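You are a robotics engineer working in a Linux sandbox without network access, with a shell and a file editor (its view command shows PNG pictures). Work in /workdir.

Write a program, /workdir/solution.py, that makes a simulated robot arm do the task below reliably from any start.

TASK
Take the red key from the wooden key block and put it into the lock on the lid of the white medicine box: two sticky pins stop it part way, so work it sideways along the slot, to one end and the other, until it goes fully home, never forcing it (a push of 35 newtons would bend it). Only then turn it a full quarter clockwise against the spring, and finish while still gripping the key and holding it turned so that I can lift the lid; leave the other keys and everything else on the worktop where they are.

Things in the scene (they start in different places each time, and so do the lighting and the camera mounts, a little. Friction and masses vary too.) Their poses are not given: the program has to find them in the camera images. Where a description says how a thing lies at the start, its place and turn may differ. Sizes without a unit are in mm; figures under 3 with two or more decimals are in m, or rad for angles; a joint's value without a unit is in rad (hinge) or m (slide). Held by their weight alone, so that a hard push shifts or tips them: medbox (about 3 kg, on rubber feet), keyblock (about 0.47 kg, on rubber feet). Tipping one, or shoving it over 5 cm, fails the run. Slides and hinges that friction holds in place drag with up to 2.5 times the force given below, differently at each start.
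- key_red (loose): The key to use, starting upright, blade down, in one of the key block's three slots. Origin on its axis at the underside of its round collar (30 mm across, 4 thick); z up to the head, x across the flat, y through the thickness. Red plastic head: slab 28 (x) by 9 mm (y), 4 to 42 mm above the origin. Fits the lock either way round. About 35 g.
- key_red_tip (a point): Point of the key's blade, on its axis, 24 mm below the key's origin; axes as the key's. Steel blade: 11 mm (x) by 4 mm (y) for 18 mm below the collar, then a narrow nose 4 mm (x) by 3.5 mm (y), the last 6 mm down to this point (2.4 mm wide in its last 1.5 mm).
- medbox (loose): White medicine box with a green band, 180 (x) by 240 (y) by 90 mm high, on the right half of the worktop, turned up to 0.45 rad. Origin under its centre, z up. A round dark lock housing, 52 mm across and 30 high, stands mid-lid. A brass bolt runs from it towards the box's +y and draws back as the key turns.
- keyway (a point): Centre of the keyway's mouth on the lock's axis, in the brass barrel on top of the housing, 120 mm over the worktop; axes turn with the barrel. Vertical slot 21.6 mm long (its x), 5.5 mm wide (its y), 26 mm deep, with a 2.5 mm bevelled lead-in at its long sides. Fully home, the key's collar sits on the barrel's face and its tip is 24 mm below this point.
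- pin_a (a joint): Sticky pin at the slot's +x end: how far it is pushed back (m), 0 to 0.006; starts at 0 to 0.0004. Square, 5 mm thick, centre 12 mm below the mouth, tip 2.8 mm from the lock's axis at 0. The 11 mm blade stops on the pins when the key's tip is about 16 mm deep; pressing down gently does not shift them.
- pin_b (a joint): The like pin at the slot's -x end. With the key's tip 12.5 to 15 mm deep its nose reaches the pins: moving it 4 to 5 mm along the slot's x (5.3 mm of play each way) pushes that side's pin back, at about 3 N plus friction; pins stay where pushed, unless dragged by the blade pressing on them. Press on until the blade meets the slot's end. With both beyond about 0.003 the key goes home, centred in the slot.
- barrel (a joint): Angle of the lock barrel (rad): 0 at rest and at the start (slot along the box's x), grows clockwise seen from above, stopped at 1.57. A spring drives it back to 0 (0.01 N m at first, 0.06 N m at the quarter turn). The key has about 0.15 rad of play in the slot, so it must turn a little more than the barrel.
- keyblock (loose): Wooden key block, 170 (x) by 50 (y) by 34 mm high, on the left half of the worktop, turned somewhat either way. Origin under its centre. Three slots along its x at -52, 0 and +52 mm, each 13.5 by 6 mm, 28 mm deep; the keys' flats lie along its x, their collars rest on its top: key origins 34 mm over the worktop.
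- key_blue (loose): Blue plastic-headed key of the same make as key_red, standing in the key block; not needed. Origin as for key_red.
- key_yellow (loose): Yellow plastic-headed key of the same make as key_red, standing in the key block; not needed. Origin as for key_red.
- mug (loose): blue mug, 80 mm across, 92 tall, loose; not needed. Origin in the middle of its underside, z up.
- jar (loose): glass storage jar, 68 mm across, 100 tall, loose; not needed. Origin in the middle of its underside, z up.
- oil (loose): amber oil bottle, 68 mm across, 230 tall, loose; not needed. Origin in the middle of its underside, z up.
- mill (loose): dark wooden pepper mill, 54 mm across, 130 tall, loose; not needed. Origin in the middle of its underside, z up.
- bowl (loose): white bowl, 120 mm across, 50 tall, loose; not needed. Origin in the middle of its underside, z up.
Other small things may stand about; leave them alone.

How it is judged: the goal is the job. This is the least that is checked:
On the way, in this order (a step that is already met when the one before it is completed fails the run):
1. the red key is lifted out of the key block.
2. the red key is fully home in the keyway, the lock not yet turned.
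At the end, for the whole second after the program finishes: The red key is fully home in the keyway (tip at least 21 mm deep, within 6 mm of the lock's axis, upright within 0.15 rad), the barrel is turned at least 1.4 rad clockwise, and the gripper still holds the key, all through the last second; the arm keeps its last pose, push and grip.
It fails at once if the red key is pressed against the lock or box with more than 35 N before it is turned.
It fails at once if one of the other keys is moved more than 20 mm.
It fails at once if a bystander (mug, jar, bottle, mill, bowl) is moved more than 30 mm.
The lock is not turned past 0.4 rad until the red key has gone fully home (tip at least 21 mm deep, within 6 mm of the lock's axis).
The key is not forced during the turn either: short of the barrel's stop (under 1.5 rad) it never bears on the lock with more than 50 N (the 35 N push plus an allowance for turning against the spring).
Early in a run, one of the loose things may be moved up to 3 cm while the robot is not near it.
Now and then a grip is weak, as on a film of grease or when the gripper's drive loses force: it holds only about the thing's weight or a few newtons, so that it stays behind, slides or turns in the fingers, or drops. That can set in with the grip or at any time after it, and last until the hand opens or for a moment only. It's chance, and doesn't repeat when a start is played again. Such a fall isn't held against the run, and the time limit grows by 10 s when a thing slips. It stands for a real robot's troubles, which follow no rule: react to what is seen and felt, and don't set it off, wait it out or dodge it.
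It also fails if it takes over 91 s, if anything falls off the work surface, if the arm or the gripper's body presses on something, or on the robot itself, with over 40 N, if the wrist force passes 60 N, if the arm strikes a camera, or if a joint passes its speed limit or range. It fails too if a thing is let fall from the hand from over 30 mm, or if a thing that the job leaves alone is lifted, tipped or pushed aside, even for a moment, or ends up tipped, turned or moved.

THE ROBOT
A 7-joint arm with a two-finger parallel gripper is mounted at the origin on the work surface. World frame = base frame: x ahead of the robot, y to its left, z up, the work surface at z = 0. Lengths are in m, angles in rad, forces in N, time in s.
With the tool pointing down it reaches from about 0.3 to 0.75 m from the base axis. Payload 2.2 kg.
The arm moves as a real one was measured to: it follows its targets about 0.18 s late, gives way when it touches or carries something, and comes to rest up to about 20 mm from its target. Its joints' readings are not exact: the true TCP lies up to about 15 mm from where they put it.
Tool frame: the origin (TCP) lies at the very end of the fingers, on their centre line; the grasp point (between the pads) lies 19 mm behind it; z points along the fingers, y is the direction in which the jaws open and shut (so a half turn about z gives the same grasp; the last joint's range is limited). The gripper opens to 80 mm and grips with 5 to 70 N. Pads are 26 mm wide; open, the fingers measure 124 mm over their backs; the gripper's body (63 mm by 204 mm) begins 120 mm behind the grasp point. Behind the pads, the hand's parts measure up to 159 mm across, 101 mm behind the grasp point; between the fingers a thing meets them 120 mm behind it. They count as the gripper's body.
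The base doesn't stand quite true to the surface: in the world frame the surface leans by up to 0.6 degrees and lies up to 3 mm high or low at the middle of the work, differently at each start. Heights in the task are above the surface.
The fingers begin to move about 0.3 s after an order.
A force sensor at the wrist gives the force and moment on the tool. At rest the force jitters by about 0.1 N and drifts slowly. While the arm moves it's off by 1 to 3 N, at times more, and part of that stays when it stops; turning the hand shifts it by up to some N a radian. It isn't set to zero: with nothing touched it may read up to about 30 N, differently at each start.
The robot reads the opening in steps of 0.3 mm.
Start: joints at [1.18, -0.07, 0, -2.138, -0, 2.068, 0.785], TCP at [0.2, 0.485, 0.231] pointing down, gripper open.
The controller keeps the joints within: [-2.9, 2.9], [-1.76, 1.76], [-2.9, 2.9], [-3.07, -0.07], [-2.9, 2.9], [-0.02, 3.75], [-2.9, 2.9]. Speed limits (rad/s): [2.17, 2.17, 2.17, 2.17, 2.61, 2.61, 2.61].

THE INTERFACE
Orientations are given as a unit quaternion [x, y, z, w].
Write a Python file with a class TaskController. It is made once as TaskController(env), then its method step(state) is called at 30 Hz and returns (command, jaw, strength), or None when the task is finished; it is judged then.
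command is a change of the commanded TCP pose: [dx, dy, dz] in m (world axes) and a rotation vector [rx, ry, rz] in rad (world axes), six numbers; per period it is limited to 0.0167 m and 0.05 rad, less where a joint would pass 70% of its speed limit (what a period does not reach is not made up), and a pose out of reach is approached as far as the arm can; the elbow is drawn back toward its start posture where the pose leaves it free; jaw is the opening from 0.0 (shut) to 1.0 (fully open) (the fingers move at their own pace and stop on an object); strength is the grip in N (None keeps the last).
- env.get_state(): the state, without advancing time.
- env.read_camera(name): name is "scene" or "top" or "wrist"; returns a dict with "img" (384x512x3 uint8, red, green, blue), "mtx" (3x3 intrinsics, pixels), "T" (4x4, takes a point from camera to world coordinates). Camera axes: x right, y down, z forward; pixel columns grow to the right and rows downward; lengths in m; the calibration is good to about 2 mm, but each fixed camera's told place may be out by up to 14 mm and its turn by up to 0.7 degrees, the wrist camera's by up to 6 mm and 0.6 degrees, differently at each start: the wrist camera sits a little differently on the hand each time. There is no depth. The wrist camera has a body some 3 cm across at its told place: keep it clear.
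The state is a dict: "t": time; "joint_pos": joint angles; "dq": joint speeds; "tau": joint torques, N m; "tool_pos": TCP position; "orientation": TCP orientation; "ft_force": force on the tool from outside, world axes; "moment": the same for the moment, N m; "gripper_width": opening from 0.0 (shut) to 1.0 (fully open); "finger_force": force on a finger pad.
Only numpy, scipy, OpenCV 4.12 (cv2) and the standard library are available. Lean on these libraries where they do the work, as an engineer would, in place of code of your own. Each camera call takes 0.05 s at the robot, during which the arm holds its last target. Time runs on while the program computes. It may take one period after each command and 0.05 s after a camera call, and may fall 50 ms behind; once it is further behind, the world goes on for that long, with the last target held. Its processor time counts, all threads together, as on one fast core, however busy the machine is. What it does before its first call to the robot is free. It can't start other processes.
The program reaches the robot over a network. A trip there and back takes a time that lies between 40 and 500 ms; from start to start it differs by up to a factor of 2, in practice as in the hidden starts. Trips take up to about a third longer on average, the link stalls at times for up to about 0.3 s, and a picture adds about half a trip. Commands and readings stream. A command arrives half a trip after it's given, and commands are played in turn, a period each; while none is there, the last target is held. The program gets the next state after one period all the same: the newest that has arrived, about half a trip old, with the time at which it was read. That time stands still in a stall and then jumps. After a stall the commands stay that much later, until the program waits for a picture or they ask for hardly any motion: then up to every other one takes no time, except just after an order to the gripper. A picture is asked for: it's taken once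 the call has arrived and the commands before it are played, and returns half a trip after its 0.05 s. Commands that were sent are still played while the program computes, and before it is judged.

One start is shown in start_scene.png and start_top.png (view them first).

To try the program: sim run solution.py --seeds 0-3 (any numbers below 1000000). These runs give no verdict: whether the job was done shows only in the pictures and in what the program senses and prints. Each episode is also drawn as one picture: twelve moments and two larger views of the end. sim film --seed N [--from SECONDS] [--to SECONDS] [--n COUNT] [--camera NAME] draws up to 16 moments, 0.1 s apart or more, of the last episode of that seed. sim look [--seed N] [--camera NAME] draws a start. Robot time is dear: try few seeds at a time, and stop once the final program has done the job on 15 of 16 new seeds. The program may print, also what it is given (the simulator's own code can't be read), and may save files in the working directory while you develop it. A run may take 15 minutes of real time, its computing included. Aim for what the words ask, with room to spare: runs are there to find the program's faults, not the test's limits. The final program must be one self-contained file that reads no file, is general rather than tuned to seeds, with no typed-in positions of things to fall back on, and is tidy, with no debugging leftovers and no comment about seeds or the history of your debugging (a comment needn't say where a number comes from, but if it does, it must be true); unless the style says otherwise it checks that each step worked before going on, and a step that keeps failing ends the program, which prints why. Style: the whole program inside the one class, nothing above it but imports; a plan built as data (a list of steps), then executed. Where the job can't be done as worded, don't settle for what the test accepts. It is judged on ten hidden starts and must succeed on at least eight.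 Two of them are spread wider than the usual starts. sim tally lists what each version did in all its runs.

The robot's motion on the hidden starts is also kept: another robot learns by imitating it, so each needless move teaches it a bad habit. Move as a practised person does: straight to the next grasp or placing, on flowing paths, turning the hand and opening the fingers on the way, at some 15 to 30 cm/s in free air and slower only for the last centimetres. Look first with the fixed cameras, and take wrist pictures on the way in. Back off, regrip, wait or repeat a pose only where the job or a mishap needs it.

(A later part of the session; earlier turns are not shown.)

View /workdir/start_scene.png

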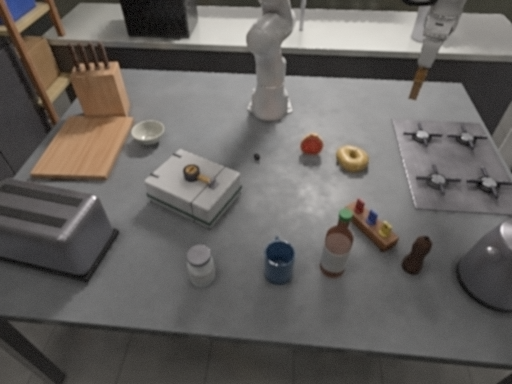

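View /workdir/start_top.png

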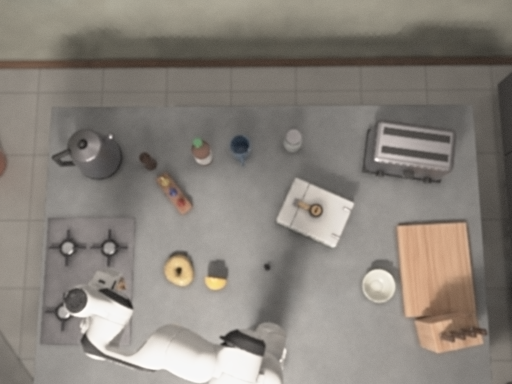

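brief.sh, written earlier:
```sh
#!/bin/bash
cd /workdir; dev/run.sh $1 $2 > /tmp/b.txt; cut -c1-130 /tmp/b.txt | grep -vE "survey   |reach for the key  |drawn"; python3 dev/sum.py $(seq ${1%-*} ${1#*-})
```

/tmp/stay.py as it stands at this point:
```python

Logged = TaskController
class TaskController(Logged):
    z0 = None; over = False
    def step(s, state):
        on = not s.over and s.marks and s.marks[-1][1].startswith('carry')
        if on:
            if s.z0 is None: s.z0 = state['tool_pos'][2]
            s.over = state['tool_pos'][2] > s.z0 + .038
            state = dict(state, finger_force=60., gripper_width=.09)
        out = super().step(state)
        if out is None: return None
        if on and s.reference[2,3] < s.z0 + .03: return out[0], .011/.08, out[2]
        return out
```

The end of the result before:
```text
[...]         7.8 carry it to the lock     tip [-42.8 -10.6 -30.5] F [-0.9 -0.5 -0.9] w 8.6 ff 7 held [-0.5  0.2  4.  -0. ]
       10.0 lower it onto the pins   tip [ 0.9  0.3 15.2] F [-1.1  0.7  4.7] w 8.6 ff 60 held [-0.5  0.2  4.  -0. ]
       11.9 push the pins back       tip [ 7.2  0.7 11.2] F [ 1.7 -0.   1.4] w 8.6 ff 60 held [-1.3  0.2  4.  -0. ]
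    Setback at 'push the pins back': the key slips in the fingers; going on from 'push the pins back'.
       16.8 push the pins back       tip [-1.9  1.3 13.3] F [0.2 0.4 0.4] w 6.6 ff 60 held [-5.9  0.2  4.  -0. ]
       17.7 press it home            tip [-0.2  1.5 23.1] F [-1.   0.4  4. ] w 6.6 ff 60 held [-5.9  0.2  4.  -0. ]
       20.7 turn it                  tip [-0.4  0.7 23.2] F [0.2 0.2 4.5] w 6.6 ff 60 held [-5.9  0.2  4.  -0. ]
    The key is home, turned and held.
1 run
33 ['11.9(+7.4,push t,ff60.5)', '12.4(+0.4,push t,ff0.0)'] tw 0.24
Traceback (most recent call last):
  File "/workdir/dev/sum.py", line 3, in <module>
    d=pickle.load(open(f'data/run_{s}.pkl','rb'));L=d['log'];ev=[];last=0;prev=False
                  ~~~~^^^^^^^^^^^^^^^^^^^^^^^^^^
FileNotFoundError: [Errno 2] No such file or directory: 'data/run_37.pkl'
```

```bash
cd /workdir; sim film --seed 36 --from 6.8 --to 9.2 --n 8 --camera scene; sed -i 's/and s.marks and/and bool(s.marks) and/' /tmp/stay.py; sed 's/@@/3/' /tmp/slide.tpl > /tmp/inj.py; dev/brief.sh 35-35 /tmp/inj.py;  dev/brief.sh 37-37 /tmp/stay.py; ls -t pics | head -5
```

```text
picture: /workdir/pics/part_1_36.png
seed 35: ran (21.37 s, 0.23 s of it while the program computed)
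  peaks : {'wrist_N': 6.85, 'joint_speed': 0.53}
        5.7 grasp the key            tip [183.8 330.1 102.8] F [-0.5  0.5  3.1] w 7.0 ff 60 held [0. 0. 4. 0.]
        8.7 carry it to the lock     tip [-51.1  17.8 -17.7] F [-0.3  0.1 -0.1] w 6.6 ff 60 held [ 1.   0.  16.3  0. ]
       10.9 lower it onto the pins   tip [ 0.9 -0.7 13.5] F [-0.7  0.6  4.6] w 6.6 ff 60 held [ 1.   0.  16.3  0. ]
       15.8 push the pins back       tip [-2.2  0.1 13.4] F [0.  0.2 0.3] w 6.6 ff 61 held [0.9 0.  4.  0. ]
       16.8 press it home            tip [ 0.6 -0.4 23.3] F [-0.3  0.7  3.4] w 6.6 ff 61 held [0.9 0.  4.  0. ]
       19.9 turn it                  tip [ 1.2 -0.5 23.4] F [1.1 0.3 2.9] w 7.0 ff 61 held [0.9 0.  4.  0. ]
    The key is home, turned and held.
1 run
35 ['7.8(+2.1,carry ,ff60.0)', '11.4(+3.6,push t,ff0.0)'] tw 0.23
seed 37: ran (23.5 s, 0.21 s of it while the program computed)
  peaks : {'wrist_N': 7.22, 'joint_speed': 0.55}
        5.6 grasp the key            tip [169.1 329.4 107.1] F [ 0.4 -0.7  4.3] w 6.6 ff 61 held [0. 0. 4. 0.]
        7.0 carry it to the lock     tip [155.5 307.8 -27.2] F [-0.1 -1.4  1.1] w 0.3 ff 0 held [0. 0. 4. 0.]
    Setback at 'carry it to the lock': the key has stayed behind; going on from 'reach for the key'.
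       10.0 grasp the key            tip [166.6 329.2 107.1] F [0.4 0.7 1. ] w 6.6 ff 60 held [0. 0. 4. 0.]
       13.3 carry it to the lock     tip [ -9.    7.6 -28.4] F [ 0.2  1.4 -0.8] w 6.6 ff 60 held [0. 0. 4. 0.]
       15.1 lower it onto the pins   tip [-0.5  0.3 15.7] F [-2.3  1.3  7. ] w 6.6 ff 61 held [0. 0. 4. 0.]
       18.1 push the pins back       tip [-2.9  0.5 13.8] F [-0.1 -0.3 -0.2] w 6.6 ff 61 held [1.5 0.  4.  0. ]
       19.1 press it home            tip [-0.   0.5 23.7] F [-1.4  1.1  5.5] w 6.6 ff 61 held [1.5 0.  4.  0. ]
       22.0 turn it                  tip [ 0.5  1.1 23.5] F [ 2.5 -1.8  0.9] w 6.6 ff 61 held [1.5 0.  4.  0. ]
    The key is home, turned and held.
1 run
37 ['6.4(+0.8,carry ,ff0.0)'] tw 0.26
film_81_37.png
film_80_35.png
part_1_36.png
film_79_33.png
film_77_36.png
```

View /workdir/pics/film_77_36.png

```bash
cd /workdir; python3 dev/show.py 37 4 >/dev/null; sed -n 1,330p solution.py
```

View /tmp/pl.png

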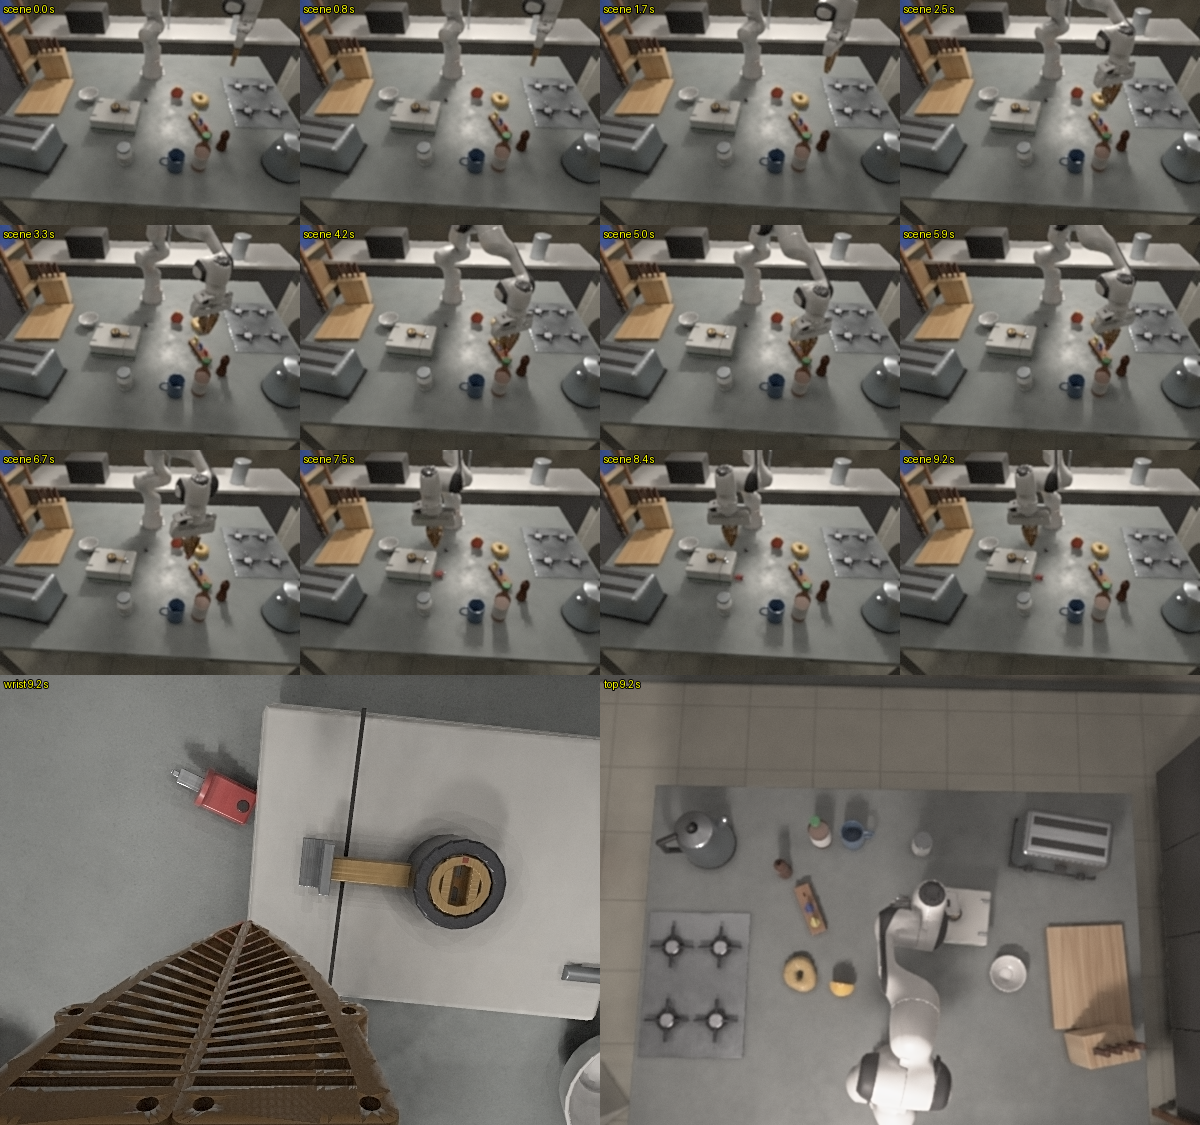

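```text
import itertools
from collections import Counter, deque

import cv2
import numpy as np
from numpy.linalg import inv, norm
from scipy.optimize import least_squares
from scipy.spatial.transform import Rotation


class TaskController:
    """Takes the red key from its block, works it past the lock's pins, turns it and holds it.

    Poses are 4x4 matrices in the frame of the arm's own readings. The steps of the plan are
    generators: each sets a reference pose and a push, and yields once per control period.
    """

    class Setback(Exception):
        """A step's check failed: why, and the step to go on from."""

    RATE = 30
    TRIES = 5
    ACROSS, LEVEL = np.array([1, 1, 0, 1, 1, 1]), np.diag([1., 1., 0.])

    # The arm: link parameters (a, d, alpha), and a model of how it follows its targets.
    LINKS = ((0, .333, 0), (0, 0, -np.pi / 2), (0, .316, np.pi / 2), (.0825, 0, np.pi / 2),
             (-.0825, .384, -np.pi / 2), (0, 0, np.pi / 2), (.088, 0, np.pi / 2))
    START_JOINTS = (1.18, -.07, 0, -2.138, 0, 2.068, .785)
    JOINT_SPEEDS = np.array([2.17, 2.17, 2.17, 2.17, 2.61, 2.61, 2.61])
    WRIST_RANGE = 2.86
    OVERREACH = .002  # coming down on a thing, the hand ends about this much further out than the camera puts it
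    SPRINGS = np.diag([40, 30, 50, 25, 35, 25, 10]), np.diag([400] * 3 + [15] * 3)  # joints, flange
    DAMPERS = np.diag([4, 6, 5, 5, 3, 2, 1]), np.diag([37] * 3 + [2] * 3)
    INERTIAS = np.diag([.5, .9, .5, .2, .1, .1, .1]), np.diag([4.5] * 3 + [.01] * 3)
    FRICTION = .9 * np.array([1., 1.18, .75, 1., .8, .57, .5])
    SAG = np.array([0, 3.5, 3.5, 2.6, 0, .5, 0])
    ELBOW_RETURN = .025

    # The hand
    FULL_OPENING, APPROACH_OPENING = .08, .021
    GRIP = 60

    # The key and the lock
    BLADE, COLLAR, HEAD_THICKNESS = .024, .004, .009
    BLOCK_TOP, LOCK_TOP = .034, .12
    PIN_STOP, HOME, PLAY, EASE_OFF = .0155, .02, .0053, .0018
    KEY_TURN, MOST_TURN = 1.57 + .15, 2.

    def __init__(self, env):
        self.env = env
        self.plan = [
            ("survey", self.survey),
            ("reach for the key", self.reach_for_key),
            ("grasp the key", self.grasp_key),
            ("carry it to the lock", self.carry_key),
            ("lower it onto the pins", self.lower_onto_pins),
            ("push the pins back", self.push_pins_back),
            ("press it home", self.press_home),
            ("turn it", self.turn_key),
        ]
        self.collar = self.cylinder(.015, .0005, .0035)
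        self.head = self.slab((-.0137, .0137), (-.0042, .0042), (.002, .042), .003)
        self.barrel, self.housing = self.cylinder(.01675, 0), self.cylinder(.026, 0, -.03)

        self.joints = np.array(self.START_JOINTS, float)
        self.commanded = self.kinematics(self.joints)[0]
        self.rates, self.sliding = np.zeros(7), np.zeros(7)
        self.error, self.trim, self.shortfall = np.zeros(6), np.zeros(6), 0.
        self.push, self.steered = np.zeros(3), np.eye(3)
        self.opening = self.FULL_OPENING
        self.held = self.pose((0, 0, self.COLLAR), (np.pi, 0, 0))
        self.further_back, self.angles, self.moments = 0., [], []

        self.state = env.get_state()
        self.readings = deque([self.state], maxlen=3)
        self.reference = self.hand
        self.history = deque([self.reference] * 40, maxlen=40)
        self.round_trip = self.lag = self.stalled = 0
        self.picture_times = []
        self.tare()
        self.program = self.execute()

    def step(self, state):
        fresh = state["t"] > self.state["t"]
        self.state = state
        if fresh:
            self.readings.append(state)
        # After a stall of the link, commands stay that much later until the next picture.
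        self.stalled = 0 if fresh else self.stalled + 1
        self.lag = min(max(self.lag, self.round_trip + self.stalled), self.history.maxlen - 5)
        if next(self.program, "finished") == "finished":
            return None
        return self.servo(fresh), self.opening / self.FULL_OPENING, self.GRIP

    def execute(self):
        """Runs the plan, going back to the step that a setback names."""
        names = [name for name, _ in self.plan]
        failures, index = Counter(), 0
        while index < len(self.plan):
            name, action = self.plan[index]
            try:
                yield from action()
                index += 1
            except self.Setback as setback:
                reason, resume = setback.args
                failures[name] += 1
                if resume is None or failures[name] == self.TRIES:
                    print(f"Giving up at '{name}': {reason}.")
                    return
                print(f"Setback at '{name}': {reason}; going on from '{resume}'.")
                index = names.index(resume)
        print("The key is home, turned and held.")

    # ------------------------------------------------------------------ the steps

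    def survey(self):
        """Finds the key and the box roughly from above, and where the wrist camera sits."""
        top, wrist = self.picture("top"), self.picture("wrist")
        self.key, self.lock = self.find_key_block(top), self.find_box(top)
        self.find_wrist_camera(wrist)
        self.choose_sides(self.find_bottle(top))
        yield

    def choose_sides(self, bottle):
        """Picks which way round to take and to insert the key: with least turning of the wrist,
        room left for the quarter turn, and the wrist camera clear of the tall bottle."""
        camera = inv(self.hand_in_camera @ self.held)
        options = []
        for key_side, lock_side in itertools.product((0, np.pi), repeat=2):
            key, lock = self.moved(self.key, self.spin(key_side)), self.moved(self.lock, self.spin(lock_side))
            at_key, at_lock = self.wrist_angle(key), self.wrist_angle(lock)
            overrun = max(abs(at_key) + .08, .08 - at_lock, at_lock + self.KEY_TURN + .22) > self.WRIST_RANGE
            crowding = max(.06 - norm((key @ camera)[:2, 3] - bottle), 0)
            cost = abs(at_key - self.joints[6]) + abs(at_lock - at_key) + 100 * overrun + 500 * crowding
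            options.append((cost, key, lock, np.cos(lock_side)))
        _, self.key, self.lock, self.bolt_side = min(options, key=lambda option: option[0])

    def reach_for_key(self):
        """Flies to a little short of the key and above it, and looks."""
        self.opening, self.steered = self.APPROACH_OPENING, np.eye(3)
        yield from self.follow(self.flight(self.key @ self.pose((-.03 - self.further_back, 0, .11))))
        seen = self.see_key(self.picture("wrist"))
        if seen is None:
            self.further_back += .035
            raise self.Setback("the key is not in view", "reach for the key")
        # Most of the top camera's error is the same at the box as here.
        self.lock[:2, 3] += np.clip(seen[:2, 3] - self.key[:2, 3], -.025, .025)
        seen[:2, 3] -= self.OVERREACH * seen[:2, 3] / norm(seen[:2, 3])
        self.key, self.further_back = seen, 0.

    def grasp_key(self):
        """Comes down astride the head until the fingertips rest on the collar, and closes."""
        change = self.gap(self.key, self.aim)
        self.steered = self.LEVEL
        if self.closed:
            seconds = .3 + abs(change[2]) / .05
            strokes = [(change + self.lift(-.003), 0, seconds)]
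        else:
            self.tare()
            seconds = 1.75
            strokes = [(change * self.ACROSS, 0, .8), (self.lift(change[2] + .016), 0, 1.25),
                       (self.lift(-.019), .7, seconds - .7)]

        def close_on_arrival(t):
            if t > seconds - .35:
                self.opening = 0

        if (yield from self.follow(strokes, lambda: self.force[2] > 12, close_on_arrival)):
            yield from self.open_fingers()
            raise self.Setback("the fingers met something", "reach for the key")
        yield from self.grip("reach for the key")
        self.anchor()

    def carry_key(self):
        """Draws the key straight up, swings it over to a little short of the lock and looks at both."""
        def from_block():
            return norm(self.gap(self.aim, self.key)[:2])

        def failing():
            return not self.holding or (from_block() < .003 and not self.firm)

        self.steered = np.eye(3)
        view = self.lock @ self.pose((-.045 - self.further_back, 0, self.BLADE + .035))
        if (yield from self.follow(self.flight(view), failing)):
            yield from self.wait(.3, lambda: self.still)
            if self.holding:
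                raise self.Setback("the grip is weak", "grasp the key")
            if from_block() < .15:
                raise self.Setback("the key has stayed behind", "reach for the key")
            raise self.Setback("the key has dropped on the way, and a lying key cannot be stood up again", None)
        picture = self.picture("wrist")
        seen = self.see_lock(picture)
        if seen is None:
            self.further_back += .035
            raise self.Setback("the lock is not in view", "carry it to the lock")
        self.lock, self.further_back = seen, 0.
        self.see_held_key(picture)

    def lower_onto_pins(self):
        self.tare()
        self.steered = self.LEVEL
        change = self.gap(self.in_lock(0, -.008), self.aim)
        seconds = .55 + norm(change[:2]) / .15
        yield from self.press([(change * self.ACROSS, 0, seconds), (self.lift(change[2]), seconds - .7, .9),
                               (self.lift(-.03), seconds - .15, 1.6)], self.PIN_STOP)
        if self.tip[2] < .005:
            raise self.Setback("the key has missed the slot", "carry it to the lock")
        self.doubtful = self.held[2, 3] > 2 * self.COLLAR or self.tip[2] < self.PIN_STOP - .003

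    def push_pins_back(self):
        """Eases the blade off the pins, presses it to one end of the slot and the other, and centres it."""
        if self.doubtful or not self.firm:
            yield from self.reseat()
            yield from self.grip(None)
        middle, self.across, self.depth = self.tip
        if self.depth > self.HOME:
            return
        self.held[0, 3] -= middle
        self.anchor()
        self.steered = np.eye(3) - self.LEVEL
        # Away from the base first: the longer stroke then tends to dip, not to lift the nose out.
        outward = np.sign(self.lock[:3, 0] @ self.lock[:3, 3])
        ends = []
        for side, seconds in ((outward, .7), (-outward, .9)):
            self.doubtful = yield from self.press_to_end(side, seconds)
            if self.doubtful:
                break
            ends.append(self.tip[0])
        else:
            self.held[0, 3] -= np.mean(ends)
        before = self.push

        def relax(t):
            self.push = before * (1 - self.ease(t / .3))

        yield from self.follow([(self.gap(self.above_pins(0), self.aim), 0, .55)], during=relax)
        if self.doubtful:
            raise self.Setback("the key slips in the fingers", "push the pins back")

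    def press_home(self):
        self.steered = np.outer(self.lock[:3, 0], self.lock[:3, 0])
        yield from self.press([(self.lift(self.depth - self.BLADE - .008), 0, 1.1)], self.BLADE)
        self.doubtful = self.tip[2] < self.HOME
        if self.doubtful:
            raise self.Setback("the key is not home", "push the pins back")

    def turn_key(self):
        """Turns clockwise, leaning lightly on the collar, until the barrel's stop is felt."""
        self.anchor()
        self.steered, self.push = np.zeros((3, 3)), np.array([0, 0, -3.5])
        yield from self.grip(None)

        def at_stop():
            # The moment's zero drifts as the hand turns, so only a rise above its trend counts.
            angle = max([self.turned] + self.angles[-1:])
            self.angles.append(angle)
            self.moments.append(self.mean("moment")[2])
            long_ago, lately = np.interp((angle - .5, angle - .2), self.angles, self.moments)
            rise = self.moments[-1] - lately - (lately - long_ago) * 2 / 3
            return rise > (.12 if angle > self.KEY_TURN + .08 else .25)

        left = min(self.MOST_TURN - self.turned, self.WRIST_RANGE - self.state["joint_pos"][6])
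        quick = np.clip(self.KEY_TURN - .07 - self.turned, 0, left)
        seconds = .3 + quick / .87
        strokes = [(self.spin(-quick), 0, seconds), (self.spin(quick - left), max(seconds - 1.2, 0), 2.2)]
        felt = yield from self.follow(strokes, lambda: not self.firm or at_stop())
        yield from self.wait(.5, lambda: not self.firm)
        if not self.firm:
            raise self.Setback("the grip is weak", "turn it")
        if self.turned < self.KEY_TURN or self.tip[2] < self.HOME or not (felt or at_stop()):
            raise self.Setback("the barrel's stop was not felt where it should be", None)

    # ------------------------------------------------------------------ parts of steps

    def grip(self, otherwise):
        """Waits for the closing fingers, and takes a fresh hold for as long as the grip is weak."""
        for _ in range(self.TRIES):
            yield from self.wait(1.5, lambda: self.closed)
            yield from self.wait(.2, lambda: self.firm)
            if self.firm:
                return
            if not self.holding:
                break
            yield from self.reseat()
        yield from self.open_fingers()
        raise self.Setback("the fingers do not get a firm hold of the key", otherwise)

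    def open_fingers(self):
        self.opening = self.APPROACH_OPENING
        yield from self.wait(1.5, lambda: self.width > .016)

    def reseat(self):
        """Lets go of the key where it stands, sets the fingertips on its collar and orders them shut."""
        yield from self.open_fingers()
        if not self.push.any():
            yield from self.follow([(self.lift(-.04), 0, 2.)], lambda: self.force[2] > 2)
        self.held[2, 3], self.opening = self.COLLAR, 0

    def above_pins(self, along):
        return self.in_lock(along, self.depth - self.EASE_OFF, self.across)

    def press_to_end(self, side, seconds):
        """Moves along the slot, leaning ever harder on its pin until the end is felt; returns whether the key slipped."""
        direction, before = side * self.lock[:3, 0], self.push
        change = self.gap(self.above_pins(side * self.PLAY), self.aim)

        def lean(t):
            strength = np.interp(t - seconds, (-.4, 0, .5, 1.7), (0, 6, 8, 13))
            self.push = before * (1 - self.ease(t / .3)) + strength * direction

        def slipping():
            return not self.firm or side * self.tip[0] > 2 * self.PLAY

        def at_end():
            return side * self.tip[0] > self.PLAY - .001 and -self.force @ direction > 5 and self.still

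        strokes = [(self.lift(change[2]), 0, .3), (change * self.ACROSS, .1, seconds), (np.zeros(6), seconds, 2.2)]
        yield from self.follow(strokes, lambda: slipping() or at_end(), lean)
        return slipping()

    def press(self, strokes, depth):
        """Follows the strokes down until the key rests at about this depth, or resists sooner."""
        def seated():
            return self.force[2] > 8 or (self.force[2] > 2.5 and self.tip[2] > depth - .003 and self.still)

        if not (yield from self.follow(strokes, seated)):
            yield from self.wait(.4, seated)
        if not self.holding:
            raise self.Setback("the key has left the fingers", None)
```

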